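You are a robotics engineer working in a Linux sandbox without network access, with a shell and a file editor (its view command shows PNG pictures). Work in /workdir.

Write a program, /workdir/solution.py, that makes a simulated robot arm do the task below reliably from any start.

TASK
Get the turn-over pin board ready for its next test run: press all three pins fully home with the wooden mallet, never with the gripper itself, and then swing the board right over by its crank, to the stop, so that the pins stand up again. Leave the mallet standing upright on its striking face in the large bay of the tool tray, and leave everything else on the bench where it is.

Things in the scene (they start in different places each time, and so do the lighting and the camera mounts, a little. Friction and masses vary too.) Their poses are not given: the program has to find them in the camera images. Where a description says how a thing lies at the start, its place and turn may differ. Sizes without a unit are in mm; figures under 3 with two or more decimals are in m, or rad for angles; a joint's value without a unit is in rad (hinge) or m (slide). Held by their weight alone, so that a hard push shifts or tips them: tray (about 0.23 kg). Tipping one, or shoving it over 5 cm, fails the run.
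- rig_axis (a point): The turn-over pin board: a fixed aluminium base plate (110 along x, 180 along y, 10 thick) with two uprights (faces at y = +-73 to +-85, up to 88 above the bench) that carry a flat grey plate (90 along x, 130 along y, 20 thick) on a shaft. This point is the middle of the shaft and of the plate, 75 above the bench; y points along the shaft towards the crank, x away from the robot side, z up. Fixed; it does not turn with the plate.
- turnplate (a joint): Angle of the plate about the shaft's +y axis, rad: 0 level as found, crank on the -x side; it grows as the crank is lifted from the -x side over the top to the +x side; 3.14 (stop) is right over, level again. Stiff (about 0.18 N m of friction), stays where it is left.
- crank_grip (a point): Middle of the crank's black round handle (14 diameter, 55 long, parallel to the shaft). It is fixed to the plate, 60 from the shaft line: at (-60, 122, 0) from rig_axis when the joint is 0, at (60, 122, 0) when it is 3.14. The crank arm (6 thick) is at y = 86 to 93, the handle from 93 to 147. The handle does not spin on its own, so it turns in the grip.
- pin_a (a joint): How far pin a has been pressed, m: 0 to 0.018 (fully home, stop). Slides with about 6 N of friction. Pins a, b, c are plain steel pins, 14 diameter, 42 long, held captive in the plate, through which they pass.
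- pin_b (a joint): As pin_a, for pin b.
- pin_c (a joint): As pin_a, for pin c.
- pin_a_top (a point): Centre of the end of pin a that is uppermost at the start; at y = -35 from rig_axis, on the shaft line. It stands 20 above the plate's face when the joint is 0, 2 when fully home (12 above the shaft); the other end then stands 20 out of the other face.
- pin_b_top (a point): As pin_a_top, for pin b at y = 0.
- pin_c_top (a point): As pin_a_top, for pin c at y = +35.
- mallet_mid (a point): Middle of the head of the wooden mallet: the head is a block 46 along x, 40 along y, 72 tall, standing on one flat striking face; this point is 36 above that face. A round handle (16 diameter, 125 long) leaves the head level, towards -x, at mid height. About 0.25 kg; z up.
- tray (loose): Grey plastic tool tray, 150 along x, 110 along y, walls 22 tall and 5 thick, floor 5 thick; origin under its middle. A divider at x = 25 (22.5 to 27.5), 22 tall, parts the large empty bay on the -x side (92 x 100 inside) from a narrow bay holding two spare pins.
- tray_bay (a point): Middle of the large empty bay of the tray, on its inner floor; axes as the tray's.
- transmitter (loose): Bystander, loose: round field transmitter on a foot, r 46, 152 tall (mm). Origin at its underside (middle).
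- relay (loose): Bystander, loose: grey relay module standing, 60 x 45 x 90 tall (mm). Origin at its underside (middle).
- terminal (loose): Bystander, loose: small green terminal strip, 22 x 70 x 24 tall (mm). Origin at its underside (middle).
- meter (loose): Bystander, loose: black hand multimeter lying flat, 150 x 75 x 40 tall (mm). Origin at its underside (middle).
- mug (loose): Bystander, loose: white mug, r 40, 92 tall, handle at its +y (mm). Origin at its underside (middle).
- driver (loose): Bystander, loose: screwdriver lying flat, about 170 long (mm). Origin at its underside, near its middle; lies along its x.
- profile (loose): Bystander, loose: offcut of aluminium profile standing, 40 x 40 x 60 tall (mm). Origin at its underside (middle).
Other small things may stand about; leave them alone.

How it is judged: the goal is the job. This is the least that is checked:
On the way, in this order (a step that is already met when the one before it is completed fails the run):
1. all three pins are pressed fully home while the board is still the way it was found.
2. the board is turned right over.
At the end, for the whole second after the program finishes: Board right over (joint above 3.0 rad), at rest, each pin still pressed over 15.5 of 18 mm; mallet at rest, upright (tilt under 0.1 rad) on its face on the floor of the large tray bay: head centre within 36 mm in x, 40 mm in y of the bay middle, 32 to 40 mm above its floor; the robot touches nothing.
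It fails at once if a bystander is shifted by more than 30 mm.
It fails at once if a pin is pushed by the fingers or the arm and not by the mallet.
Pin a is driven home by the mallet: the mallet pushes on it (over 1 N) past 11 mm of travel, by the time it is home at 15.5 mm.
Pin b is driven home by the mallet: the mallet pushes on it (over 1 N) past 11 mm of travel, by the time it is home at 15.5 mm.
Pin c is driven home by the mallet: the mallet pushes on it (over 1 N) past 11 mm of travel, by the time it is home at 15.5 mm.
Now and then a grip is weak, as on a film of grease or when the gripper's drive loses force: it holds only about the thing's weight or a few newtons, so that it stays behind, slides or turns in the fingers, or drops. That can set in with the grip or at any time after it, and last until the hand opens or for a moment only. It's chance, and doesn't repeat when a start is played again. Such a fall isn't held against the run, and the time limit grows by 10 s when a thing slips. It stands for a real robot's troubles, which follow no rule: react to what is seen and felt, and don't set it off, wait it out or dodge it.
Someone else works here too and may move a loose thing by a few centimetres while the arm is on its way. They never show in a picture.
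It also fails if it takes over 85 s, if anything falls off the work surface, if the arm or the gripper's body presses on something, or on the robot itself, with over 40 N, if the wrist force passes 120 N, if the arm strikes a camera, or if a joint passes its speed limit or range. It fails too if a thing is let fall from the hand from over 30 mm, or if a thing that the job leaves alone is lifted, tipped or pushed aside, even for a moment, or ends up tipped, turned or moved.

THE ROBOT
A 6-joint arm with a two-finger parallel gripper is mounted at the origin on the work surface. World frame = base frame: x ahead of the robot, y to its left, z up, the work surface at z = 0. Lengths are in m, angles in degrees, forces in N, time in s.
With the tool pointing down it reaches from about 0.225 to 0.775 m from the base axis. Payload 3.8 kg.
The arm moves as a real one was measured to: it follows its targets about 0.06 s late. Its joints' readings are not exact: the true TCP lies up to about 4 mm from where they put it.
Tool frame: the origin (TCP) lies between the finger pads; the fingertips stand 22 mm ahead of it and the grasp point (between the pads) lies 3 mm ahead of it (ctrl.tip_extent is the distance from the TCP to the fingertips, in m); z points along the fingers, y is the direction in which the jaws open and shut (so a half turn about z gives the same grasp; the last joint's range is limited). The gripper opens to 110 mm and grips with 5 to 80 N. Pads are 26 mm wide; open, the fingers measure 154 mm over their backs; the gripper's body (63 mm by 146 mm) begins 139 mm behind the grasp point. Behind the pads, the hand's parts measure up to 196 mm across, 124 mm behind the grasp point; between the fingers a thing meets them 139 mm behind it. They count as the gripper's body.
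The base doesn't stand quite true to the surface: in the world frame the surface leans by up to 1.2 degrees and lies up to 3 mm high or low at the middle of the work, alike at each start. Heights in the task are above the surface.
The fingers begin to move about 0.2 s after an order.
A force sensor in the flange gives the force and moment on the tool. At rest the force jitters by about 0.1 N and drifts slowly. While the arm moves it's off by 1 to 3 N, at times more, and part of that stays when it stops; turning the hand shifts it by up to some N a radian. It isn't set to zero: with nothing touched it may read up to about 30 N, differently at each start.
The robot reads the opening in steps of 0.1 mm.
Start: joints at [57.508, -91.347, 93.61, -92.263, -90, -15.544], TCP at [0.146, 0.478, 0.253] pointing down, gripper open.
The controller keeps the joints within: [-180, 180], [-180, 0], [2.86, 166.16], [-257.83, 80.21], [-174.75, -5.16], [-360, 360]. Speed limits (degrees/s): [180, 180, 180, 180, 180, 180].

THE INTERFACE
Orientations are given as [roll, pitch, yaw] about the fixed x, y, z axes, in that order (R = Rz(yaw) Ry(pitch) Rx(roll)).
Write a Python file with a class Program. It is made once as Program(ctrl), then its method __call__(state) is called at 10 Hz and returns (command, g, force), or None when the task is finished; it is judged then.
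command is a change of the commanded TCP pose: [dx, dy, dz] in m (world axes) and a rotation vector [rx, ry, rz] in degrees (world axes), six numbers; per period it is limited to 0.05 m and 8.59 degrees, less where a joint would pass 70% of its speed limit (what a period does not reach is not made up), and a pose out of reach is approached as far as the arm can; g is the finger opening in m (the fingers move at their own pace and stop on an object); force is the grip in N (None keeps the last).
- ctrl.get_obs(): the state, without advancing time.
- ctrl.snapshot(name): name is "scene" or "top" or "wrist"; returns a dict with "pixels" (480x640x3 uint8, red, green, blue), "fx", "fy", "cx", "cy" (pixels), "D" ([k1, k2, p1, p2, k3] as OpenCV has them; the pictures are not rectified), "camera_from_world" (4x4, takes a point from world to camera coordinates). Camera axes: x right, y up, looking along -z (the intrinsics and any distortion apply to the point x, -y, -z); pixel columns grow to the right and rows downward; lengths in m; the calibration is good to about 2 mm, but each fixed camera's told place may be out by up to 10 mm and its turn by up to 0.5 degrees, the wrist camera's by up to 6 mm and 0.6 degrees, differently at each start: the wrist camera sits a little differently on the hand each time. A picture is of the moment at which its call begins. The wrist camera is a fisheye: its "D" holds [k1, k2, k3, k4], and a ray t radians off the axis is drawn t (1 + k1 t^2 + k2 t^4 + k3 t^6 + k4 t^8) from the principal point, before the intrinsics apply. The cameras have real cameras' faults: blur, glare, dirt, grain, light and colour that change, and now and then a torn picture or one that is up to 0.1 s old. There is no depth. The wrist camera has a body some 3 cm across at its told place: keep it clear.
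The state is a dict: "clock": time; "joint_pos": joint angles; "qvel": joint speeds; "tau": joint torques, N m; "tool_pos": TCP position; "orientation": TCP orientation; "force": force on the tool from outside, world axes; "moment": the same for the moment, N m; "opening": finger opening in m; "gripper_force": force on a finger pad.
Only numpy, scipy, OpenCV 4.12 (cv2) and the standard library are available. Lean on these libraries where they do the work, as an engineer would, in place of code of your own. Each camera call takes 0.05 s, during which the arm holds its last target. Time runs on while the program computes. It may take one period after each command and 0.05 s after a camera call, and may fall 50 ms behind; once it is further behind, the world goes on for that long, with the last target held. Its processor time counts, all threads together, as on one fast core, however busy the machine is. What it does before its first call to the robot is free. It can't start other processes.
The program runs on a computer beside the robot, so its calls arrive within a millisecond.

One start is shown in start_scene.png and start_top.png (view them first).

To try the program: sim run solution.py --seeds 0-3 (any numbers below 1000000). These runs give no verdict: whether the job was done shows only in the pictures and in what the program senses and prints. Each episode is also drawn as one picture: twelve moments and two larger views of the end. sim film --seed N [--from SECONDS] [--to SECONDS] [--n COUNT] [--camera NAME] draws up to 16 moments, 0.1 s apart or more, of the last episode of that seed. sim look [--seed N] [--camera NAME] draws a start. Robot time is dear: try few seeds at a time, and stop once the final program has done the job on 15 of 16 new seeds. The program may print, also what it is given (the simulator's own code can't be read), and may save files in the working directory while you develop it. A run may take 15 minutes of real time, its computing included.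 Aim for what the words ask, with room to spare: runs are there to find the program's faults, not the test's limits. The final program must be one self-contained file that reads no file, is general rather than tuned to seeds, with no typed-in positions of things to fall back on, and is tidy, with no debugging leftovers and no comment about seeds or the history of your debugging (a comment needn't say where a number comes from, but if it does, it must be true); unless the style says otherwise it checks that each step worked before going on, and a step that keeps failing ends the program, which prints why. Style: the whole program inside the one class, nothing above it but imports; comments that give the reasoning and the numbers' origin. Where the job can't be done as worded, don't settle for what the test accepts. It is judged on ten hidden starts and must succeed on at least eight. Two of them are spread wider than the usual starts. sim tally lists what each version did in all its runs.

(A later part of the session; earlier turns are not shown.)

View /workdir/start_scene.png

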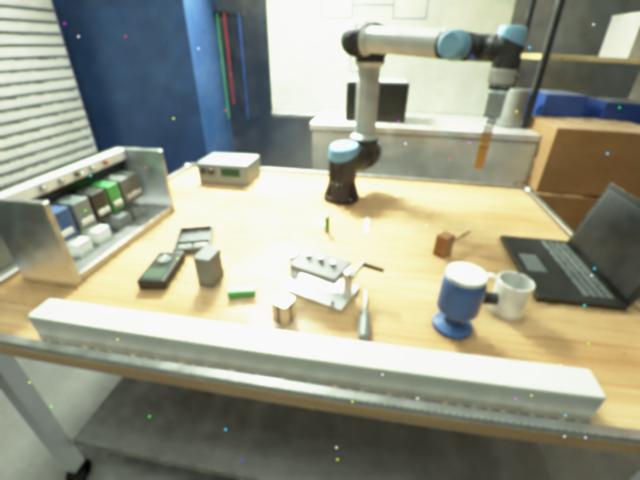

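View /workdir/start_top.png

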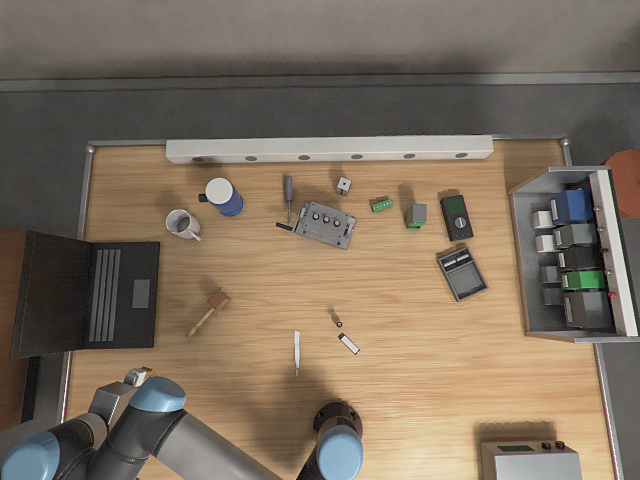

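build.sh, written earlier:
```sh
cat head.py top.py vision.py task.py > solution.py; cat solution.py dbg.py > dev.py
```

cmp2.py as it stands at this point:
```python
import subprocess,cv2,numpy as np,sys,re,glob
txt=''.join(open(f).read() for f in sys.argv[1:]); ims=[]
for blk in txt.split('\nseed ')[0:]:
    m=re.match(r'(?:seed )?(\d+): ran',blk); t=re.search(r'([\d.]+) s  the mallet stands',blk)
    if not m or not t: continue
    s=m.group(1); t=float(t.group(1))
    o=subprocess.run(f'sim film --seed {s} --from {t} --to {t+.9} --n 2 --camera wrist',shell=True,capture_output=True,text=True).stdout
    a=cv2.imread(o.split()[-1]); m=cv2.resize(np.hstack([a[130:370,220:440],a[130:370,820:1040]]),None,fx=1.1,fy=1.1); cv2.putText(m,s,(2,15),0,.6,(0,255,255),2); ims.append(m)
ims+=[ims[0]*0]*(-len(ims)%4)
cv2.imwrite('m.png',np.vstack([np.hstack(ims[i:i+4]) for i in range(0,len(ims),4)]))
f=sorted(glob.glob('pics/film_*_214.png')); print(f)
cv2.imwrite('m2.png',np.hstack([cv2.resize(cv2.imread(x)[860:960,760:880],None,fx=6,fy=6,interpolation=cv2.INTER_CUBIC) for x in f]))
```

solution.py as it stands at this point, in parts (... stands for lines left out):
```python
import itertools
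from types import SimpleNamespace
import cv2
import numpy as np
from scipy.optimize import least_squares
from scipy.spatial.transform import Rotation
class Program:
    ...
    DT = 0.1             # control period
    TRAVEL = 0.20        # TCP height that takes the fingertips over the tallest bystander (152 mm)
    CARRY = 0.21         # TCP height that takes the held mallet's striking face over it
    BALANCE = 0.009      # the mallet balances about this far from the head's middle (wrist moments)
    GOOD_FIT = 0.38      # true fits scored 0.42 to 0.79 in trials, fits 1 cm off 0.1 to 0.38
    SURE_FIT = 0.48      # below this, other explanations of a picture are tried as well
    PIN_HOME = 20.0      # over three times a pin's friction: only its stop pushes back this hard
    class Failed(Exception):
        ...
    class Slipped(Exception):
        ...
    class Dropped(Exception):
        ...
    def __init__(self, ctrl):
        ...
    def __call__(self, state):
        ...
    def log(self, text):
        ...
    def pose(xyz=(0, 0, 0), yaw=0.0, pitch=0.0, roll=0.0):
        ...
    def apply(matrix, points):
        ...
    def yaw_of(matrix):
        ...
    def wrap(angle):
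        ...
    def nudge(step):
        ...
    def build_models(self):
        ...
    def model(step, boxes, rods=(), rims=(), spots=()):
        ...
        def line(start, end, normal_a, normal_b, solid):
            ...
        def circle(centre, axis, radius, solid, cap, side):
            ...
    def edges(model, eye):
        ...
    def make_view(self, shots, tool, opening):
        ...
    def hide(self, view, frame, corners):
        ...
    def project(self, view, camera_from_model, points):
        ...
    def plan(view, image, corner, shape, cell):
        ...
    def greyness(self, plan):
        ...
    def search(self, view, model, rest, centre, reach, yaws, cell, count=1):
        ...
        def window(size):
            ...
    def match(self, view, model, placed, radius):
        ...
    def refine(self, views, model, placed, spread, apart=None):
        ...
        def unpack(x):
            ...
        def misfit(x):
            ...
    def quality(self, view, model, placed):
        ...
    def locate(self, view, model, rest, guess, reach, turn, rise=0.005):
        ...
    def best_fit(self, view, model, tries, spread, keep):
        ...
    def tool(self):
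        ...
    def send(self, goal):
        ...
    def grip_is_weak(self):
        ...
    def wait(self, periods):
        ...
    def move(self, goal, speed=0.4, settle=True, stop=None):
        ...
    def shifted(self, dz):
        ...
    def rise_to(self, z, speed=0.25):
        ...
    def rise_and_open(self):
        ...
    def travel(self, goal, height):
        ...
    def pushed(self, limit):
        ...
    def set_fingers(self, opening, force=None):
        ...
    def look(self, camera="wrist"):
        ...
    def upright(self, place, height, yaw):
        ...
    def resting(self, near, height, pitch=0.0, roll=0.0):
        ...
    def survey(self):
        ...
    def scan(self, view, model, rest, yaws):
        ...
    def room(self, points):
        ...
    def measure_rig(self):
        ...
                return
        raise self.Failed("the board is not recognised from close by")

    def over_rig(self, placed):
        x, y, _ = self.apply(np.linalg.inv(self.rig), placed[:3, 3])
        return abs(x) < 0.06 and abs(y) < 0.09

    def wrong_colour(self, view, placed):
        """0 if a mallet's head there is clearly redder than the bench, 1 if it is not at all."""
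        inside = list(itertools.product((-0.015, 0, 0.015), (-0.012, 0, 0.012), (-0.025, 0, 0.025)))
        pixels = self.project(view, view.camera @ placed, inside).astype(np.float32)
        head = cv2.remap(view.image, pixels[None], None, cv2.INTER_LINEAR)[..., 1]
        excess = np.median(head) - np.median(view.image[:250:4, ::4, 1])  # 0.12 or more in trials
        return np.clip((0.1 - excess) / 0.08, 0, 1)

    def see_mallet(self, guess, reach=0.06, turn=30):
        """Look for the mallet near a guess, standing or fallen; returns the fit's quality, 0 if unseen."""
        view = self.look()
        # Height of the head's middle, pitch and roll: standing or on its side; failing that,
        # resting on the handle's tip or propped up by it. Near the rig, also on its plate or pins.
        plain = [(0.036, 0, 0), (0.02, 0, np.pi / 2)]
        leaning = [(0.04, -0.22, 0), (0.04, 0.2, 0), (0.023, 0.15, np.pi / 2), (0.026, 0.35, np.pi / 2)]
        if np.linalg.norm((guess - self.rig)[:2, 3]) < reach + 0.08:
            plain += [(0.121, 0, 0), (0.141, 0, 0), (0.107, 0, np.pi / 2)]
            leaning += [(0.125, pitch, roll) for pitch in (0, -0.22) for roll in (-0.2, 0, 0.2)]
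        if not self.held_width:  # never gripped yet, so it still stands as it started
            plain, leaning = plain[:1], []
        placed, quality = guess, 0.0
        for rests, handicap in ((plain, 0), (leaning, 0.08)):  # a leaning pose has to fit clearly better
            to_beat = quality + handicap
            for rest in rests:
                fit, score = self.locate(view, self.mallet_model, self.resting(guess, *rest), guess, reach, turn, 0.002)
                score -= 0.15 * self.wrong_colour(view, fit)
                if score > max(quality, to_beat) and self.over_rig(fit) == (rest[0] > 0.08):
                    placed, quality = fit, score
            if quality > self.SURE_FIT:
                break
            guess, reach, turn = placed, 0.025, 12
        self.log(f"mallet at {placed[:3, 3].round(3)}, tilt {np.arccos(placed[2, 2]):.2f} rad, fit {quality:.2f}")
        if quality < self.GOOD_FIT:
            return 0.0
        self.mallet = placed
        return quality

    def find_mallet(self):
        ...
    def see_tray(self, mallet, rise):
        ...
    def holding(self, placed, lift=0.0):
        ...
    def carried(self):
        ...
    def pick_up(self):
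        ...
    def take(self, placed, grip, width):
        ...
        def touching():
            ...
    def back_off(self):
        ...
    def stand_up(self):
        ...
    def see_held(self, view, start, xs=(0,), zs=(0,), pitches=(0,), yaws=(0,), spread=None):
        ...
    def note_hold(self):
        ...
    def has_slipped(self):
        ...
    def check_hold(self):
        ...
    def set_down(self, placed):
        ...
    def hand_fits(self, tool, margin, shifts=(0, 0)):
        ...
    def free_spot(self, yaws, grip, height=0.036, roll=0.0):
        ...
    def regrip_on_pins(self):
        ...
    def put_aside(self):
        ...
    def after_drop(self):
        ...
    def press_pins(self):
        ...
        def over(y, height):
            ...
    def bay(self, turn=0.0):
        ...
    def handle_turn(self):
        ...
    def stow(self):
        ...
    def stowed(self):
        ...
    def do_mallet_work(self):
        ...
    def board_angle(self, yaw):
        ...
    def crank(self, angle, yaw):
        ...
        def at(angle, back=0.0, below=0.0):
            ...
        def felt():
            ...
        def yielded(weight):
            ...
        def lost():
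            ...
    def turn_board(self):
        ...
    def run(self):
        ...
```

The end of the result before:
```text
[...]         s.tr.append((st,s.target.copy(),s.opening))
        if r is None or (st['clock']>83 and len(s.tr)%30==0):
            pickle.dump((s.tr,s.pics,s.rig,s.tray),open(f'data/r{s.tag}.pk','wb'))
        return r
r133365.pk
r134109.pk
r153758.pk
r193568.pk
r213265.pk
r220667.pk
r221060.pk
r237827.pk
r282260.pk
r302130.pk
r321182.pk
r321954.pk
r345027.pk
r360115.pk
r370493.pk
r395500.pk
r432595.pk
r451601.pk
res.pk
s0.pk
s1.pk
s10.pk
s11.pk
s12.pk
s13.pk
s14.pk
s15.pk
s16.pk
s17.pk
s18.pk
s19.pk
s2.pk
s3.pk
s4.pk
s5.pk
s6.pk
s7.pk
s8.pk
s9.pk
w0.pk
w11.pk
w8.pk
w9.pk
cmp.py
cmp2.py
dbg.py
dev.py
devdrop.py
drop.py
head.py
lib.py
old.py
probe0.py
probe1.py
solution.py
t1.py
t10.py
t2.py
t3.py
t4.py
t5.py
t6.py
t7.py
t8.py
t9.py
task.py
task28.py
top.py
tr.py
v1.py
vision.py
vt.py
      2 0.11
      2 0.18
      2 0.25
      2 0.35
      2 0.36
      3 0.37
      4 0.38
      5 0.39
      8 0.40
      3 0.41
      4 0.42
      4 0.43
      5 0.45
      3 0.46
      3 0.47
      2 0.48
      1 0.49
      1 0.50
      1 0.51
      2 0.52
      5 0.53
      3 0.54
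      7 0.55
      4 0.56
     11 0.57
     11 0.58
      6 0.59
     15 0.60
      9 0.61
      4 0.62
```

```bash
cd /workdir && cat solution.py > cap.py && cat >> cap.py <<'E'

import pickle
_P = Program
class Program(_P):
    rec=[]
    def look(s, camera="wrist"):
        shots=[s.ctrl.snapshot(camera) for _ in range(3)]
        s.rec.append((shots,s.tool(),s.state["opening"],s.mount_error.copy()))
        return s.make_view(shots,s.tool(),s.state["opening"])
    def __call__(s, st):
        r=_P.__call__(s, st)
        if st['clock']>15:
            pickle.dump((s.rec,s.rig,s.mallet_guesses),open('data/c307.pk','wb')); return None
        return r
E
sim run cap.py --seeds 307 | tail -10
cat > t11.py <<'E'
import pickle,numpy as np,cv2
from solution import Program
p=Program(None); rec,p.rig,g=pickle.load(open('data/c307.pk','rb')); p.state={'clock':0}
shots,tool,op,p.mount_error=rec[3]
v=p.make_view(shots,tool,op)
fit,q=p.locate(v,p.mallet_model,p.resting(g[0],.036),g[0],.06,30,.002)
print(fit[:3,3],q,p.wrong_colour(v,fit))
pts,n,t,w,sh=p.match(v,p.mallet_model,fit,3)
px=p.project(v,v.camera@fit,pts)
K=6; x0,y0=(px.min(0)-25).astype(int); x1,y1=(px.max(0)+25).astype(int)
im=cv2.resize(shots[0]['pixels'][y0:y1,x0:x1,::-1],None,fx=K,fy=K,interpolation=cv2.INTER_CUBIC); raw=im.copy()
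for a,b,ww in zip(px,t,w):
    cv2.circle(im,tuple(((a-(x0,y0)+.5)*K).astype(int)),2,(0,255,0),-1); cv2.circle(im,tuple(((b-(x0,y0)+.5)*K).astype(int)),2,(255,0,0),-1)
cv2.imwrite('m.png',np.hstack([raw,im]))
h=pts[:,0]<-.024
print(len(pts),h.sum(),w[h].mean(),w[~h].mean(),np.abs(sh[h]).mean(),np.abs(sh[~h]).mean())
E
python3 t11.py
```

View /workdir/m.png

```text
  printed:
      4.7 s  board at [0.6054 0.0424 0.0702], fit 0.57
      6.6 s  mallet at [ 0.444 -0.426  0.029], tilt 0.00 rad, fit 0.36
      6.6 s  mallet at [ 0.444 -0.427  0.029], tilt 0.00 rad, fit 0.36
      9.3 s  mallet at [0.309 0.118 0.034], tilt 0.01 rad, fit 0.11
      9.3 s  mallet at [0.383 0.018 0.035], tilt 0.00 rad, fit 0.18
     13.8 s  mallet at [ 0.253 -0.472  0.03 ], tilt 0.02 rad, fit 0.25
     13.8 s  mallet at [ 0.288 -0.593  0.03 ], tilt 0.01 rad, fit 0.35
seed 307 drawn, picture: /workdir/pics/film_98_307.png
1 run
[ 0.44383377 -0.42644284  0.02895899] 0.5138858475559586 1.0
91 40 0.6583709 0.66660094 0.9533070418605348 0.7252761935632602
```

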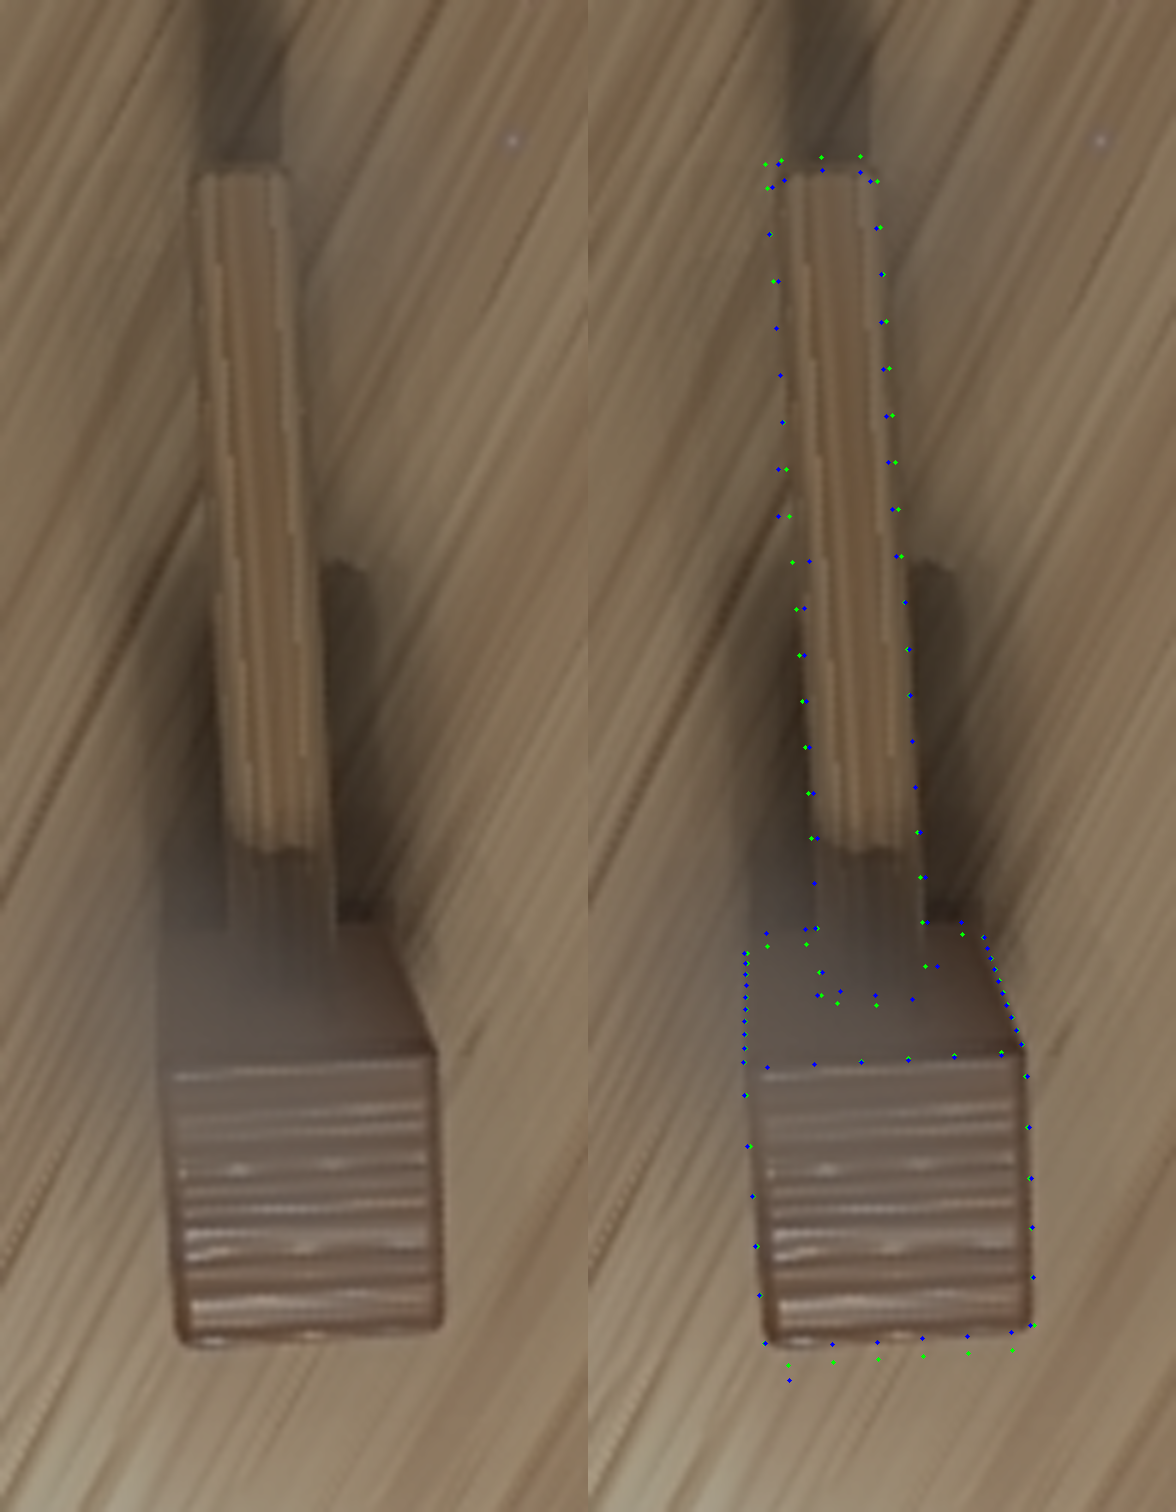

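```bash
cd /workdir && cat > t12.py <<'E'
import pickle,numpy as np,cv2,glob,itertools
from solution import Program
p=Program(None); p.state={'clock':0}
def meas(v,placed):
    inside = list(itertools.product((-0.015, 0, 0.015), (-0.012, 0, 0.012), (-0.025, 0, 0.025)))
    px = p.project(v, v.camera @ placed, inside).astype(np.float32)
    h = cv2.remap(v.image, px[None], None, cv2.INTER_LINEAR)[0]
    b = np.median(v.image[:250:4, ::4],axis=(0,1))
    hue=h[:,1]-h[:,2]*b[1]/b[2]
    return 'bench %.2f %.2f head %.2f %.2f | excess %.2f  hue %.2f'%(b[1],b[2],*np.median(h,0)[1:],np.median(h[:,1])-b[1],np.median(hue))
rec,p.rig,g=pickle.load(open('data/c307.pk','rb'))
for k,(shots,tool,op,m) in enumerate(rec[3:]):
    p.mount_error=m; v=p.make_view(shots,tool,op); G=p.pose(tool[:3,3],p.yaw_of(tool))
    fit,q=p.locate(v,p.mallet_model,p.resting(G,.036),G,.13,180,.002)
    print('307',fit[:3,3].round(3),'%.2f'%q,meas(v,fit))
for f in sorted(glob.glob('data/r[0-9]*.pk')):
    tr,pics,p.rig,tray=pickle.load(open(f,'rb'))
    for t,shot,tool,op,m,held in pics[1:5]:
        if len(shot['D'])!=4: continue
        p.mount_error=m; v=p.make_view([shot]*3,tool,op); G=p.pose(tool[:3,3],p.yaw_of(tool))
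        fit,q=p.locate(v,p.mallet_model,p.resting(G,.036),G,.1,180,.002)
        print(f[5:11],'%4.1f'%t,'RIG' if np.linalg.norm((G-p.rig)[:2,3])<.05 else '   ','%.2f'%q,meas(v,fit))
E
python3 t12.py
```

```text
307 [ 0.444 -0.426  0.029] 0.51 bench 0.39 0.33 head 0.32 0.16 | excess -0.07  hue 0.13
307 [ 0.444 -0.427  0.029] 0.51 bench 0.39 0.33 head 0.31 0.16 | excess -0.08  hue 0.13
307 [0.383 0.018 0.035] 0.19 bench 0.36 0.33 head 0.55 0.42 | excess 0.20  hue 0.07
307 [0.383 0.018 0.035] 0.18 bench 0.36 0.33 head 0.55 0.43 | excess 0.19  hue 0.07
307 [ 0.288 -0.593  0.031] 0.46 bench 0.34 0.30 head 0.38 0.34 | excess 0.04  hue 0.01
307 [ 0.288 -0.593  0.03 ] 0.46 bench 0.34 0.30 head 0.38 0.34 | excess 0.04  hue 0.01
r13336  3.0 RIG 0.34 bench 0.38 0.34 head 0.42 0.33 | excess 0.04  hue 0.05
r13336  4.8 RIG 0.23 bench 0.10 0.21 head 0.26 0.31 | excess 0.16  hue 0.12
r13336  6.8     0.65 bench 0.37 0.34 head 0.74 0.33 | excess 0.37  hue 0.36
r13336  7.7     0.61 bench 0.39 0.34 head 0.72 0.31 | excess 0.32  hue 0.35
r13410  2.8 RIG 0.37 bench 0.34 0.27 head 0.39 0.28 | excess 0.05  hue 0.03
r13410  4.6 RIG 0.40 bench 0.38 0.28 head 0.46 0.29 | excess 0.08  hue 0.06
r13410  6.1     0.57 bench 0.44 0.29 head 0.64 0.27 | excess 0.20  hue 0.25
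r13410  7.0     0.55 bench 0.40 0.29 head 0.62 0.26 | excess 0.23  hue 0.27
r15375  3.0 RIG 0.32 bench 0.33 0.28 head 0.46 0.31 | excess 0.13  hue 0.06
r15375  4.8 RIG 0.45 bench 0.26 0.26 head 0.49 0.46 | excess 0.23  hue 0.05
r15375  6.9     0.51 bench 0.23 0.25 head 0.53 0.34 | excess 0.30  hue 0.25
r15375  8.0     0.55 bench 0.27 0.27 head 0.59 0.34 | excess 0.32  hue 0.24
r19356  3.0 RIG 0.42 bench 0.44 0.31 head 0.43 0.30 | excess -0.00  hue 0.01
r19356  4.8 RIG 0.36 bench 0.42 0.30 head 0.59 0.48 | excess 0.17  hue -0.06
r19356  6.5     0.59 bench 0.45 0.31 head 0.65 0.27 | excess 0.19  hue 0.26
r19356  7.5     0.48 bench 0.45 0.32 head 0.62 0.24 | excess 0.17  hue 0.27
r21326  3.8 RIG 0.39 bench 0.10 0.29 head 0.39 0.37 | excess 0.29  hue 0.26
r21326  5.7 RIG 0.27 bench 0.32 0.37 head 0.49 0.30 | excess 0.16  hue 0.19
r21326  8.2     0.58 bench 0.41 0.39 head 0.66 0.35 | excess 0.25  hue 0.28
r21326  9.1     0.58 bench 0.41 0.40 head 0.68 0.36 | excess 0.27  hue 0.30
r22066  3.0 RIG 0.36 bench 0.34 0.33 head 0.37 0.33 | excess 0.03  hue 0.05
r22066  4.8 RIG 0.33 bench 0.30 0.31 head 0.42 0.32 | excess 0.12  hue 0.08
r22066  6.5     0.56 bench 0.32 0.32 head 0.57 0.23 | excess 0.25  hue 0.32
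r22066  7.6     0.58 bench 0.36 0.33 head 0.59 0.28 | excess 0.23  hue 0.30
r22106  3.1 RIG 0.35 bench 0.11 0.26 head 0.46 0.33 | excess 0.35  hue 0.32
r22106  4.9 RIG 0.24 bench 0.05 0.20 head 0.46 0.32 | excess 0.41  hue 0.38
r22106  6.3     0.46 bench 0.00 0.08 head 0.16 0.33 | excess 0.16  hue 0.16
r22106  7.3     0.49 bench 0.06 0.21 head 0.56 0.42 | excess 0.50  hue 0.44
r23782  2.7 RIG 0.33 bench 0.20 0.16 head 0.48 0.27 | excess 0.28  hue 0.15
r23782  4.5 RIG 0.42 bench 0.17 0.15 head 0.45 0.34 | excess 0.28  hue 0.06
r23782  6.2     0.58 bench 0.19 0.16 head 0.55 0.19 | excess 0.36  hue 0.32
r23782  7.0     0.57 bench 0.19 0.16 head 0.49 0.14 | excess 0.30  hue 0.31
r28226  3.1 RIG 0.28 bench 0.21 0.34 head 0.38 0.38 | excess 0.17  hue 0.15
r28226  5.0 RIG 0.31 bench 0.00 0.10 head 0.29 0.32 | excess 0.29  hue 0.29
r28226  6.9     0.63 bench 0.28 0.36 head 0.52 0.33 | excess 0.23  hue 0.25
r28226  8.0     0.67 bench 0.38 0.36 head 0.58 0.40 | excess 0.20  hue 0.15
r30213  3.2 RIG 0.40 bench 0.37 0.32 head 0.63 0.30 | excess 0.26  hue 0.33
r30213  5.1 RIG 0.46 bench 0.34 0.33 head 0.53 0.39 | excess 0.19  hue 0.12
r30213  7.3     0.60 bench 0.53 0.35 head 0.77 0.31 | excess 0.24  hue 0.29
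r30213  8.3     0.61 bench 0.52 0.35 head 0.74 0.31 | excess 0.22  hue 0.27
r32118  3.2 RIG 0.47 bench 0.50 0.27 head 0.55 0.28 | excess 0.04  hue 0.03
r32118  5.0 RIG 0.46 bench 0.31 0.25 head 0.49 0.35 | excess 0.19  hue 0.07
r32118  6.9     0.53 bench 0.43 0.26 head 0.61 0.28 | excess 0.18  hue 0.16
r32118  8.0     0.58 bench 0.19 0.22 head 0.59 0.29 | excess 0.40  hue 0.35
r32195  2.9 RIG 0.35 bench 0.29 0.37 head 0.53 0.37 | excess 0.23  hue 0.24
r32195  4.7 RIG 0.40 bench 0.33 0.37 head 0.56 0.47 | excess 0.23  hue 0.12
r32195  6.5     0.50 bench 0.34 0.37 head 0.69 0.40 | excess 0.35  hue 0.31
r32195  7.7     0.47 bench 0.35 0.37 head 0.69 0.41 | excess 0.35  hue 0.31
r34502  3.1 RIG 0.33 bench 0.37 0.29 head 0.37 0.27 | excess -0.01  hue 0.02
r34502  5.0 RIG 0.34 bench 0.38 0.30 head 0.47 0.39 | excess 0.08  hue -0.03
r34502  7.0     0.57 bench 0.38 0.28 head 0.65 0.33 | excess 0.27  hue 0.21
r34502  7.9     0.60 bench 0.35 0.29 head 0.65 0.33 | excess 0.30  hue 0.24
r36011  2.8 RIG 0.39 bench 0.17 0.27 head 0.20 0.27 | excess 0.03  hue 0.03
r36011  4.7 RIG 0.40 bench 0.18 0.26 head 0.31 0.32 | excess 0.13  hue 0.09
r36011  6.4     0.52 bench 0.27 0.28 head 0.39 0.23 | excess 0.12  hue 0.16
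r36011  7.5     0.55 bench 0.28 0.28 head 0.42 0.25 | excess 0.14  hue 0.16
r37049  3.0 RIG 0.42 bench 0.12 0.19 head 0.46 0.28 | excess 0.34  hue 0.29
r37049  4.9 RIG 0.31 bench 0.35 0.27 head 0.42 0.27 | excess 0.07  hue 0.08
r37049  6.6     0.54 bench 0.42 0.28 head 0.66 0.28 | excess 0.23  hue 0.24
r37049  7.6     0.52 bench 0.40 0.28 head 0.62 0.24 | excess 0.21  hue 0.26
r39550  2.5 RIG 0.32 bench 0.45 0.31 head 0.65 0.41 | excess 0.21  hue 0.05
r39550  4.3 RIG 0.38 bench 0.43 0.30 head 0.62 0.45 | excess 0.19  hue -0.01
r39550  6.1     0.56 bench 0.44 0.31 head 0.69 0.32 | excess 0.24  hue 0.24
r39550  7.1     0.60 bench 0.45 0.31 head 0.70 0.32 | excess 0.26  hue 0.24
r43259  2.9 RIG 0.40 bench 0.42 0.43 head 0.43 0.40 | excess 0.01  hue 0.04
r43259  4.8 RIG 0.29 bench 0.39 0.43 head 0.45 0.38 | excess 0.07  hue 0.11
r43259  6.3     0.59 bench 0.38 0.44 head 0.59 0.35 | excess 0.21  hue 0.29
r43259  7.4     0.60 bench 0.34 0.44 head 0.61 0.37 | excess 0.27  hue 0.33
r45160  3.6 RIG 0.46 bench 0.11 0.20 head 0.96 0.43 | excess 0.84  hue 0.76
r45160  5.5 RIG 0.27 bench 0.00 0.02 head 0.06 0.16 | excess 0.06  hue 0.06
r45160  6.7     0.61 bench 0.44 0.31 head 0.79 0.30 | excess 0.35  hue 0.35
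r45160  7.7     0.61 bench 0.16 0.24 head 0.57 0.32 | excess 0.41  hue 0.35
```

```bash
cd /workdir && python3 - <<'E'
s=open('task.py').read()
a=s.index('    def wrong_colour'); b=s.index('    def see_mallet')
s=s[:a]+'''    def wrong_colour(self, view, placed):
        """0 if a mallet's head there is of a clearly redder hue than the bench, 1 if not at all."""
        inside = list(itertools.product((-0.015, 0, 0.015), (-0.012, 0, 0.012), (-0.025, 0, 0.025)))
        pixels = self.project(view, view.camera @ placed, inside).astype(np.float32)
        _, red, yellow = cv2.remap(view.image, pixels[None], None, cv2.INTER_LINEAR)[0].T
        # Glare and smudges on the lens fade both colour ratios alike, so one is set against the other.
        _, bench_red, bench_yellow = np.median(view.image[:250:4, ::4], axis=(0, 1))
        excess = np.median(red - yellow * bench_red / max(bench_yellow, 0.1))  # 0.13 or more in trials
        return np.clip((0.1 - excess) / 0.08, 0, 1)

'''+s[b:]
open('task.py','w').write(s)
E
sh build.sh; sim run solution.py --seeds 307-315 > f2.txt; grep -v "pin at\|tray at\|drawn\|printed" f2.txt | sed 's/(forces smoothed.*limit)//' | cut -c1-200; sim tally | tail -1
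```

```text
seed 307: ran (44.16 s, 0.56 s of it while the program computed)
  peaks : {'wrist_N': 23.81, 'joint_speed': 0.55}
      4.7 s  board at [0.6054 0.0423 0.0701], fit 0.56
      6.6 s  mallet at [ 0.444 -0.426  0.029], tilt 0.00 rad, fit 0.52
      7.6 s  mallet at [ 0.444 -0.427  0.029], tilt 0.01 rad, fit 0.54
     29.4 s  mallet at [0.388 0.24  0.037], tilt 0.01 rad, fit 0.65
     29.4 s  the mallet stands in the bay
     32.1 s  board at -0.01 rad, fit 0.66
     42.7 s  board at 3.13 rad, fit 0.64
     42.7 s  done
seed 308: ran (45.11 s, 0.91 s of it while the program computed)
  peaks : {'wrist_N': 20.33, 'joint_speed': 0.42}; upsets: ['mallet was moved 21 mm at 1.4 s']
      5.3 s  board at [ 0.5645 -0.0858  0.0705], fit 0.61
      7.3 s  mallet at [0.428 0.383 0.038], tilt 0.01 rad, fit 0.64
      8.2 s  mallet at [0.428 0.383 0.037], tilt 0.01 rad, fit 0.52
     30.4 s  mallet at [ 0.479 -0.305  0.032], tilt 0.00 rad, fit 0.71
     30.4 s  the mallet stands in the bay
     32.9 s  board at -0.01 rad, fit 0.66
     43.6 s  board at 3.15 rad, fit 0.67
     43.6 s  done
seed 309: ran (46.43 s, 0.93 s of it while the program computed)
  peaks : {'wrist_N': 23.08, 'joint_speed': 0.42}
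      5.2 s  board at [ 0.5713 -0.0805  0.068 ], fit 0.62
      7.3 s  mallet at [0.31  0.282 0.031], tilt 0.01 rad, fit 0.51
      8.3 s  mallet at [0.311 0.282 0.031], tilt 0.01 rad, fit 0.53
     31.8 s  mallet at [ 0.496 -0.357  0.03 ], tilt 0.01 rad, fit 0.68
     31.8 s  the mallet stands in the bay
     34.4 s  board at 0.03 rad, fit 0.63
     45.0 s  board at 3.12 rad, fit 0.65
     45.0 s  done
seed 310: ran (45.0 s, 0.6 s of it while the program computed)
  peaks : {'wrist_N': 21.05, 'joint_speed': 0.53}
      4.9 s  board at [0.6749 0.0735 0.07  ], fit 0.59
      6.4 s  mallet at [0.531 0.341 0.033], tilt 0.01 rad, fit 0.64
      7.3 s  mallet at [0.532 0.34  0.034], tilt 0.00 rad, fit 0.62
     30.1 s  mallet at [ 0.533 -0.337  0.03 ], tilt 0.02 rad, fit 0.63
     30.1 s  the mallet stands in the bay
     32.9 s  board at -0.00 rad, fit 0.63
     43.5 s  board at 3.13 rad, fit 0.65
     43.5 s  done
seed 311: ran (45.56 s, 1.26 s of it while the program computed)
  peaks : {'wrist_N': 23.14, 'joint_speed': 0.42}
      5.2 s  board at [0.589  0.0096 0.0675], fit 0.58
      7.2 s  mallet at [0.449 0.462 0.034], tilt 0.00 rad, fit 0.56
      8.1 s  mallet at [0.448 0.464 0.034], tilt 0.01 rad, fit 0.63
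     30.6 s  mallet at [ 0.479 -0.308  0.025], tilt 0.01 rad, fit 0.61
     30.6 s  the mallet stands in the bay
     33.2 s  board at -0.01 rad, fit 0.69
     44.0 s  board at 3.14 rad, fit 0.67
     44.0 s  done
seed 312: ran (66.92 s, 1.27 s of it while the program computed)
  peaks : {'wrist_N': 19.71, 'joint_speed': 0.64}; upsets: ['mallet was moved 31 mm at 5.5 s']
      5.0 s  board at [ 0.5191 -0.1182  0.0707], fit 0.56
      6.1 s  mallet at [ 0.453 -0.273  0.029], tilt 0.01 rad, fit 0.53
      7.0 s  mallet at [ 0.452 -0.273  0.029], tilt 0.01 rad, fit 0.55
      9.2 s  the grip on the mallet is failing; taking a new one
     12.2 s  mallet at [ 0.452 -0.273  0.029], tilt 0.01 rad, fit 0.53
     12.9 s  mallet at [ 0.451 -0.273  0.028], tilt 0.01 rad, fit 0.57
     21.6 s  the grip on the mallet is failing; taking a new one
     22.6 s  the mallet has moved 6 mm in the fingers
     28.5 s  mallet at [0.653 0.004 0.03 ], tilt 0.01 rad, fit 0.55
     29.2 s  mallet at [0.653 0.003 0.03 ], tilt 0.01 rad, fit 0.58
     51.6 s  mallet at [0.536 0.412 0.039], tilt 0.01 rad, fit 0.61
     51.6 s  the mallet stands in the bay
     54.5 s  board at -0.01 rad, fit 0.64
     65.3 s  board at 3.14 rad, fit 0.67
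     65.3 s  done
seed 313: ran (42.86 s, 0.66 s of it while the program computed)
  peaks : {'wrist_N': 22.99, 'joint_speed': 0.59}; upsets: ['mallet was moved 16 mm at 5.1 s']
      4.6 s  board at [ 0.4476 -0.0228  0.0746], fit 0.60
      6.0 s  mallet at [ 0.49  -0.303  0.032], tilt 0.01 rad, fit 0.62
      7.0 s  mallet at [ 0.488 -0.303  0.032], tilt 0.01 rad, fit 0.59
     28.2 s  mallet at [0.478 0.236 0.039], tilt 0.02 rad, fit 0.60
     28.2 s  the mallet stands in the bay
     30.8 s  board at 0.01 rad, fit 0.64
     41.3 s  board at 3.14 rad, fit 0.64
     41.3 s  done
seed 314: ran (45.67 s, 0.87 s of it while the program computed)
  peaks : {'wrist_N': 23.99, 'joint_speed': 0.49}; upsets: ['mallet was moved 18 mm at 1.4 s']
      4.8 s  board at [0.6424 0.0755 0.0757], fit 0.53
      6.6 s  mallet at [0.351 0.344 0.04 ], tilt 0.01 rad, fit 0.54
      7.5 s  mallet at [0.351 0.345 0.041], tilt 0.01 rad, fit 0.57
     30.5 s  mallet at [ 0.365 -0.332  0.036], tilt 0.01 rad, fit 0.63
     30.5 s  the mallet stands in the bay
     33.6 s  board at 0.00 rad, fit 0.57
     44.1 s  board at 3.13 rad, fit 0.56
     44.1 s  done
seed 315: ran (45.93 s, 0.92 s of it while the program computed)
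  peaks : {'wrist_N': 25.26, 'joint_speed': 0.48}
      4.8 s  board at [0.5534 0.0029 0.0712], fit 0.61
      6.6 s  mallet at [0.404 0.387 0.036], tilt 0.01 rad, fit 0.65
      7.5 s  mallet at [0.404 0.387 0.036], tilt 0.01 rad, fit 0.66
     30.6 s  mallet at [ 0.409 -0.501  0.029], tilt 0.01 rad, fit 0.49
     30.6 s  the mallet stands in the bay
     33.8 s  board at -0.00 rad, fit 0.65
     44.4 s  board at 3.13 rad, fit 0.64
     44.4 s  done
9 run
version 31, solution.py as it stands: 9 runs, on seeds 307-315; peak wrist force 25 N, highest fall 0 mm, largest shift of a thing to be left alone 0 mm
```

```bash
cd /workdir && sim run solution.py --seeds 316-323 > f3.txt; grep -v "pin at\|tray at\|drawn\|printed" f3.txt | sed 's/(forces smoothed.*limit)//' | cut -c1-200; sim tally | tail -1; grep -h "pin at" f2.txt f3.txt | awk '{print $(NF-5)}' | sort -n | xargs; grep -h picture f2.txt f3.txt
```

```text
seed 316: ran (45.25 s, 0.65 s of it while the program computed)
  peaks : {'wrist_N': 30.96, 'joint_speed': 0.43}; upsets: ['mallet was moved 19 mm at 7.1 s']
      5.6 s  board at [ 0.6521 -0.1981  0.0701], fit 0.62
      7.7 s  mallet at [0.546 0.261 0.037], tilt 0.00 rad, fit 0.65
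      8.5 s  mallet at [0.546 0.26  0.038], tilt 0.01 rad, fit 0.61
     30.9 s  mallet at [ 0.424 -0.265  0.032], tilt 0.02 rad, fit 0.66
     30.9 s  the mallet stands in the bay
     33.2 s  board at 0.01 rad, fit 0.63
     43.7 s  board at 3.14 rad, fit 0.66
     43.7 s  done
seed 317: ran (44.98 s, 0.68 s of it while the program computed)
  peaks : {'wrist_N': 23.21, 'joint_speed': 0.61}; upsets: ['mallet was moved 32 mm at 5.9 s']
      5.2 s  board at [ 0.6009 -0.0743  0.0694], fit 0.61
      6.7 s  mallet at [ 0.436 -0.31   0.029], tilt 0.02 rad, fit 0.50
      7.7 s  mallet at [ 0.436 -0.31   0.027], tilt 0.02 rad, fit 0.46
     30.3 s  mallet at [0.47  0.377 0.037], tilt 0.02 rad, fit 0.60
     30.3 s  the mallet stands in the bay
     32.9 s  board at 0.01 rad, fit 0.64
     43.5 s  board at 3.14 rad, fit 0.61
     43.5 s  done
seed 318: ran (44.85 s, 0.95 s of it while the program computed)
  peaks : {'wrist_N': 21.34, 'joint_speed': 0.58}
      4.5 s  board at [0.5646 0.0884 0.0734], fit 0.56
      6.4 s  mallet at [0.312 0.359 0.039], tilt 0.01 rad, fit 0.56
      7.3 s  mallet at [0.312 0.359 0.04 ], tilt 0.01 rad, fit 0.60
     29.6 s  mallet at [ 0.377 -0.323  0.03 ], tilt 0.01 rad, fit 0.61
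     29.6 s  the mallet stands in the bay
     32.5 s  board at -0.01 rad, fit 0.63
     43.3 s  board at 3.15 rad, fit 0.62
     43.3 s  done
seed 319: ran (44.43 s, 1.02 s of it while the program computed)
  peaks : {'wrist_N': 23.02, 'joint_speed': 0.57}; upsets: ['mallet was moved 15 mm at 6.1 s']
      5.3 s  board at [ 0.582  -0.0859  0.0665], fit 0.59
      6.8 s  mallet at [ 0.405 -0.276  0.027], tilt 0.01 rad, fit 0.57
      7.8 s  mallet at [ 0.404 -0.276  0.025], tilt 0.01 rad, fit 0.58
     29.8 s  mallet at [0.517 0.297 0.035], tilt 0.01 rad, fit 0.67
     29.8 s  the mallet stands in the bay
     32.3 s  board at -0.00 rad, fit 0.63
     42.9 s  board at 3.13 rad, fit 0.63
     42.9 s  done
seed 320: ran (43.43 s, 0.93 s of it while the program computed)
  peaks : {'wrist_N': 23.41, 'joint_speed': 0.54}
      5.1 s  board at [ 0.5775 -0.0065  0.0726], fit 0.59
      6.6 s  mallet at [0.444 0.253 0.036], tilt 0.00 rad, fit 0.58
      7.4 s  mallet at [0.443 0.253 0.037], tilt 0.01 rad, fit 0.60
     29.0 s  mallet at [ 0.513 -0.248  0.033], tilt 0.01 rad, fit 0.64
     29.0 s  the mallet stands in the bay
     31.3 s  board at 0.01 rad, fit 0.66
     41.9 s  board at 3.12 rad, fit 0.67
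     41.9 s  done
seed 321: ran (43.99 s, 0.99 s of it while the program computed)
  peaks : {'wrist_N': 20.79, 'joint_speed': 0.55}
      5.0 s  board at [0.65   0.0774 0.0743], fit 0.59
      6.9 s  mallet at [ 0.441 -0.271  0.034], tilt 0.01 rad, fit 0.61
      7.8 s  mallet at [ 0.442 -0.271  0.034], tilt 0.01 rad, fit 0.62
     29.7 s  mallet at [0.46  0.285 0.039], tilt 0.01 rad, fit 0.66
     29.7 s  the mallet stands in the bay
     31.9 s  board at -0.01 rad, fit 0.66
     42.5 s  board at 3.13 rad, fit 0.64
     42.5 s  done
seed 322: ran (45.43 s, 1.02 s of it while the program computed)
  peaks : {'wrist_N': 23.49, 'joint_speed': 0.42}
      4.8 s  board at [0.5462 0.0376 0.0703], fit 0.57
      6.4 s  mallet at [0.422 0.334 0.034], tilt 0.01 rad, fit 0.62
      7.2 s  mallet at [0.422 0.334 0.033], tilt 0.01 rad, fit 0.61
     30.6 s  mallet at [ 0.449 -0.361  0.03 ], tilt 0.01 rad, fit 0.64
     30.6 s  the mallet stands in the bay
     33.3 s  board at 0.01 rad, fit 0.65
     43.9 s  board at 3.12 rad, fit 0.64
     43.9 s  done
seed 323: ran (45.07 s, 0.97 s of it while the program computed)
  peaks : {'wrist_N': 22.68, 'joint_speed': 0.58}
      5.0 s  board at [0.5467 0.0128 0.068 ], fit 0.61
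      6.9 s  mallet at [ 0.373 -0.405  0.025], tilt 0.02 rad, fit 0.53
      7.8 s  mallet at [ 0.373 -0.404  0.024], tilt 0.02 rad, fit 0.54
     30.6 s  mallet at [0.516 0.334 0.035], tilt 0.02 rad, fit 0.64
     30.6 s  the mallet stands in the bay
     32.9 s  board at -0.00 rad, fit 0.63
     43.5 s  board at 3.13 rad, fit 0.62
     43.5 s  done
8 run
version 31, solution.py as it stands: 17 runs, on seeds 307-323; peak wrist force 31 N, highest fall 0 mm, largest shift of a thing to be left alone 0 mm
-5.5 -3.6 -3.5 -2.8 -2.8 -2.6 -2.5 -2.4 -2.2 -2.2 -0.9 -0.7 -0.7 -0.6 -0.6 -0.5 -0.5 -0.5 -0.4 -0.4 -0.4 -0.3 -0.3 -0.3 -0.3 -0.2 -0.2 -0.2 -0.2 -0.2 -0.2 -0.2 -0.1 -0.1 -0.1 -0.1 -0.1 -0.1 -0.1 +0.0 +0.0 +0.0 +0.1 +0.1 +1.2 +1.9 +3.0 +5.0 -0.0 -0.0 -0.0
seed 307 drawn, picture: /workdir/pics/film_107_307.png
seed 308 drawn, picture: /workdir/pics/film_107_308.png
seed 309 drawn, picture: /workdir/pics/film_107_309.png
seed 310 drawn, picture: /workdir/pics/film_107_310.png
seed 311 drawn, picture: /workdir/pics/film_107_311.png
seed 312 drawn, picture: /workdir/pics/film_107_312.png
seed 313 drawn, picture: /workdir/pics/film_107_313.png
seed 314 drawn, picture: /workdir/pics/film_107_314.png
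seed 315 drawn, picture: /workdir/pics/film_107_315.png
seed 316 drawn, picture: /workdir/pics/film_115_316.png
seed 317 drawn, picture: /workdir/pics/film_115_317.png
seed 318 drawn, picture: /workdir/pics/film_115_318.png
seed 319 drawn, picture: /workdir/pics/film_115_319.png
seed 320 drawn, picture: /workdir/pics/film_115_320.png
seed 321 drawn, picture: /workdir/pics/film_115_321.png
seed 322 drawn, picture: /workdir/pics/film_115_322.png
seed 323 drawn, picture: /workdir/pics/film_115_323.png
```

```bash
cd /workdir && cat > ends.py <<'E'
import subprocess,cv2,numpy as np,re
txt=open('f2.txt').read()+open('f3.txt').read(); R=[];M=[]
def frame(s,t):
    o=subprocess.run(f'sim film --seed {s} --from {t-.1:.1f} --to {t:.1f} --n 2 --camera wrist',shell=True,capture_output=True,text=True).stdout
    a=cv2.imread(o.split()[-1]); return a[:,:a.shape[1]//2]
for blk in txt.split('\nseed ')[:]:
    m=re.match(r'(?:seed )?(\d+): ran \(([\d.]+)',blk)
    if not m or m[1]=='307': continue
    t=float(re.search(r'([\d.]+) s  the mallet stands',blk)[1])
    for L,tt,sl in ((R,float(m[2])-.2,np.s_[140:340,190:440]),(M,t-.1,np.s_[140:340,190:440])):
        a=cv2.resize(frame(m[1],tt)[sl],None,fx=1.5,fy=1.5); cv2.putText(a,m[1],(2,18),0,.6,(0,255,255),2); L.append(a)
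for n,L in (('m.png',R),('m2.png',M)): cv2.imwrite(n,np.vstack([np.hstack(L[i:i+4]) for i in range(0,16,4)]))
E
python3 ends.py; grep -n "import\|^class\|^[a-zA-Z#]" solution.py | head; grep -n -i "seed\|open(\|pickle\|debug" solution.py; sed -n 1,30p solution.py
```

View /workdir/m.png

View /workdir/m2.png

```text
1:import itertools
2:from types import SimpleNamespace
4:import cv2
5:import numpy as np
6:from scipy.optimize import least_squares
7:from scipy.spatial.transform import Rotation
10:class Program:
445:    def rise_and_open(self):
578:        yield from self.rise_and_open()
929:        yield from self.rise_and_open()
import itertools
from types import SimpleNamespace

import cv2
import numpy as np
from scipy.optimize import least_squares
from scipy.spatial.transform import Rotation


class Program:
    """Press the pins with the mallet, stand the mallet in the tray, crank the board over.

    Things are found by matching edge models, built from the task's dimensions, first in the
    top camera and then from close by in the wrist camera. The job is written as generators
    that yield one command per period. Poses are 4x4 matrices; units are m, rad, N and s
    unless a comment says mm.
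    """

    DT = 0.1             # control period
    TRAVEL = 0.20        # TCP height that takes the fingertips over the tallest bystander (152 mm)
    CARRY = 0.21         # TCP height that takes the held mallet's striking face over it
    BALANCE = 0.009      # the mallet balances about this far from the head's middle (wrist moments)
    GOOD_FIT = 0.38      # true fits scored 0.42 to 0.79 in trials, fits 1 cm off 0.1 to 0.38
    SURE_FIT = 0.48      # below this, other explanations of a picture are tried as well
    PIN_HOME = 20.0      # over three times a pin's friction: only its stop pushes back this hard

    class Failed(Exception):
        """A step keeps failing; the program ends."""

    class Slipped(Exception):
```

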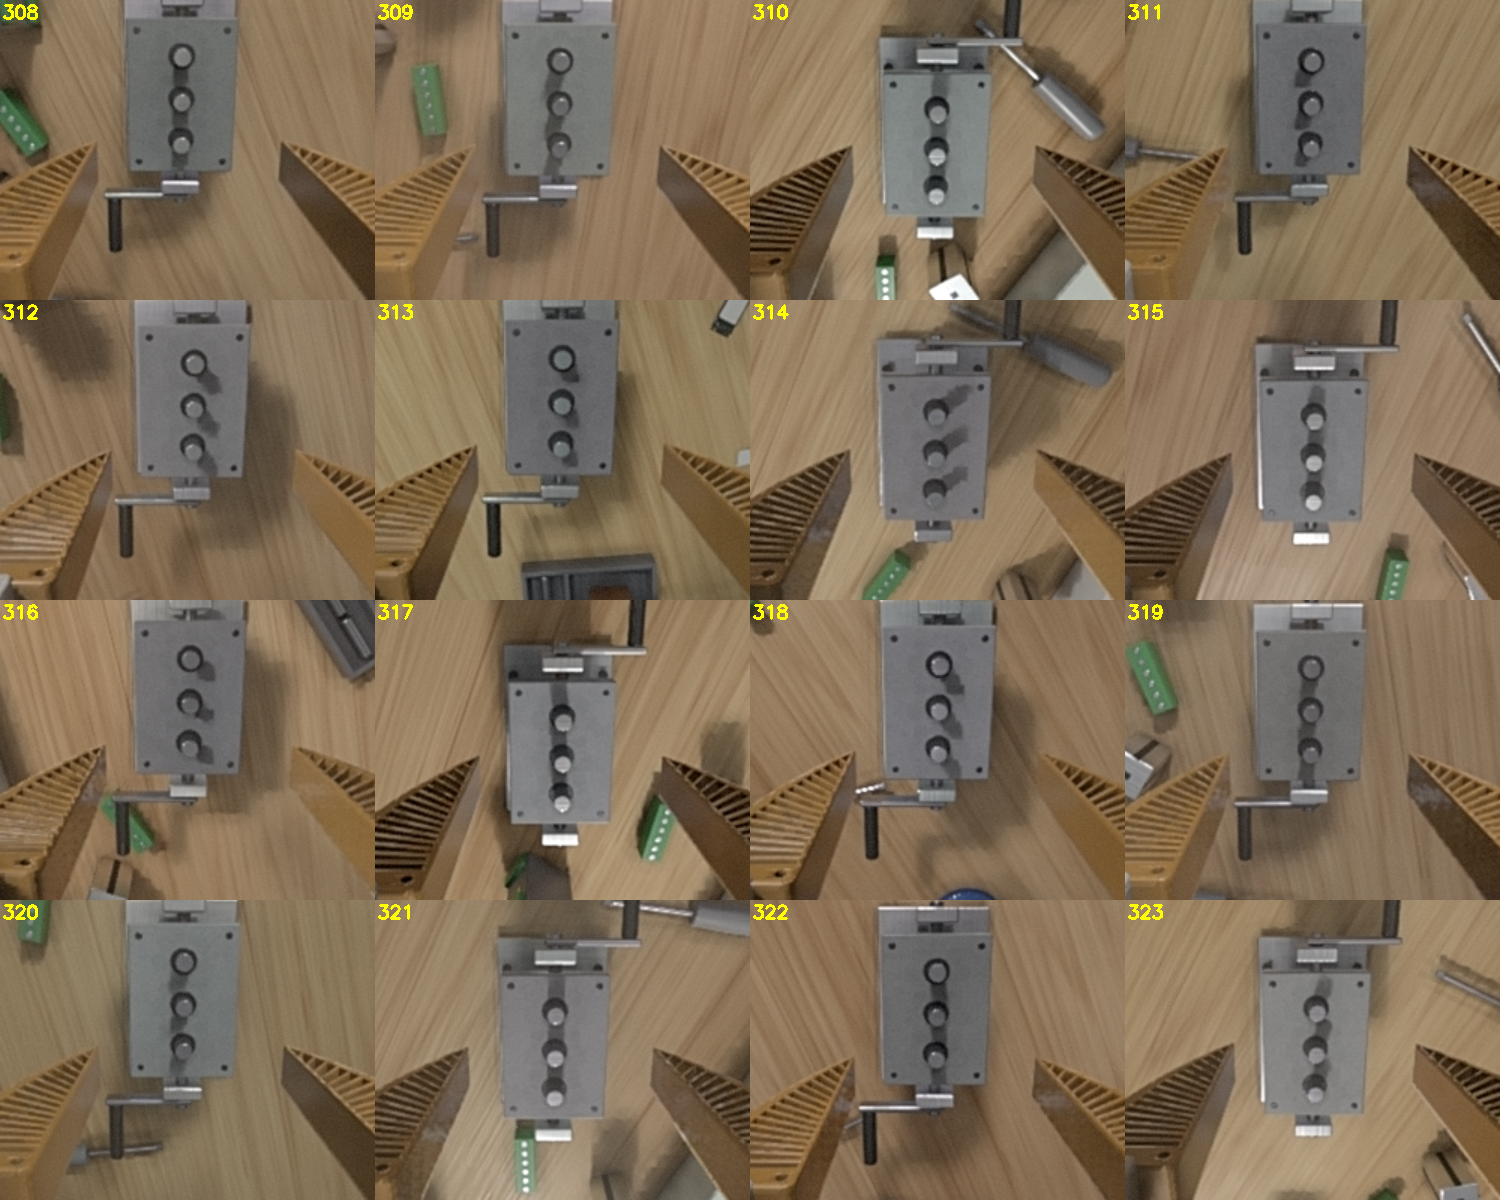

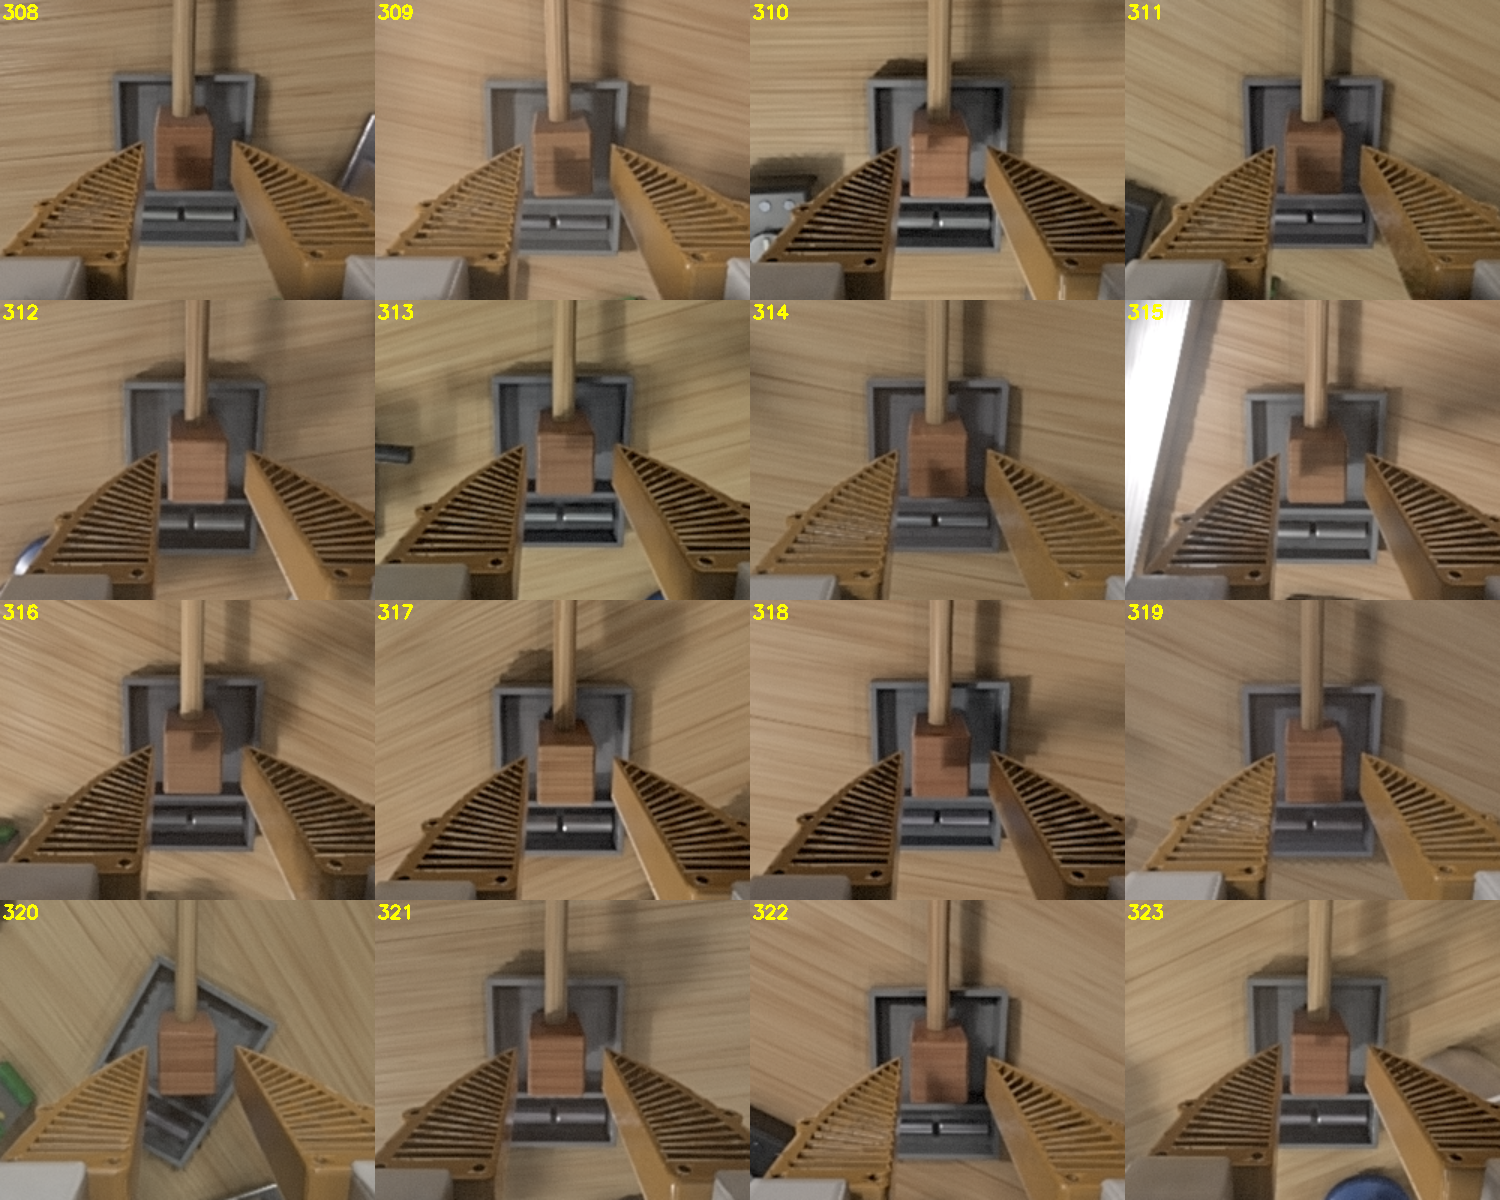

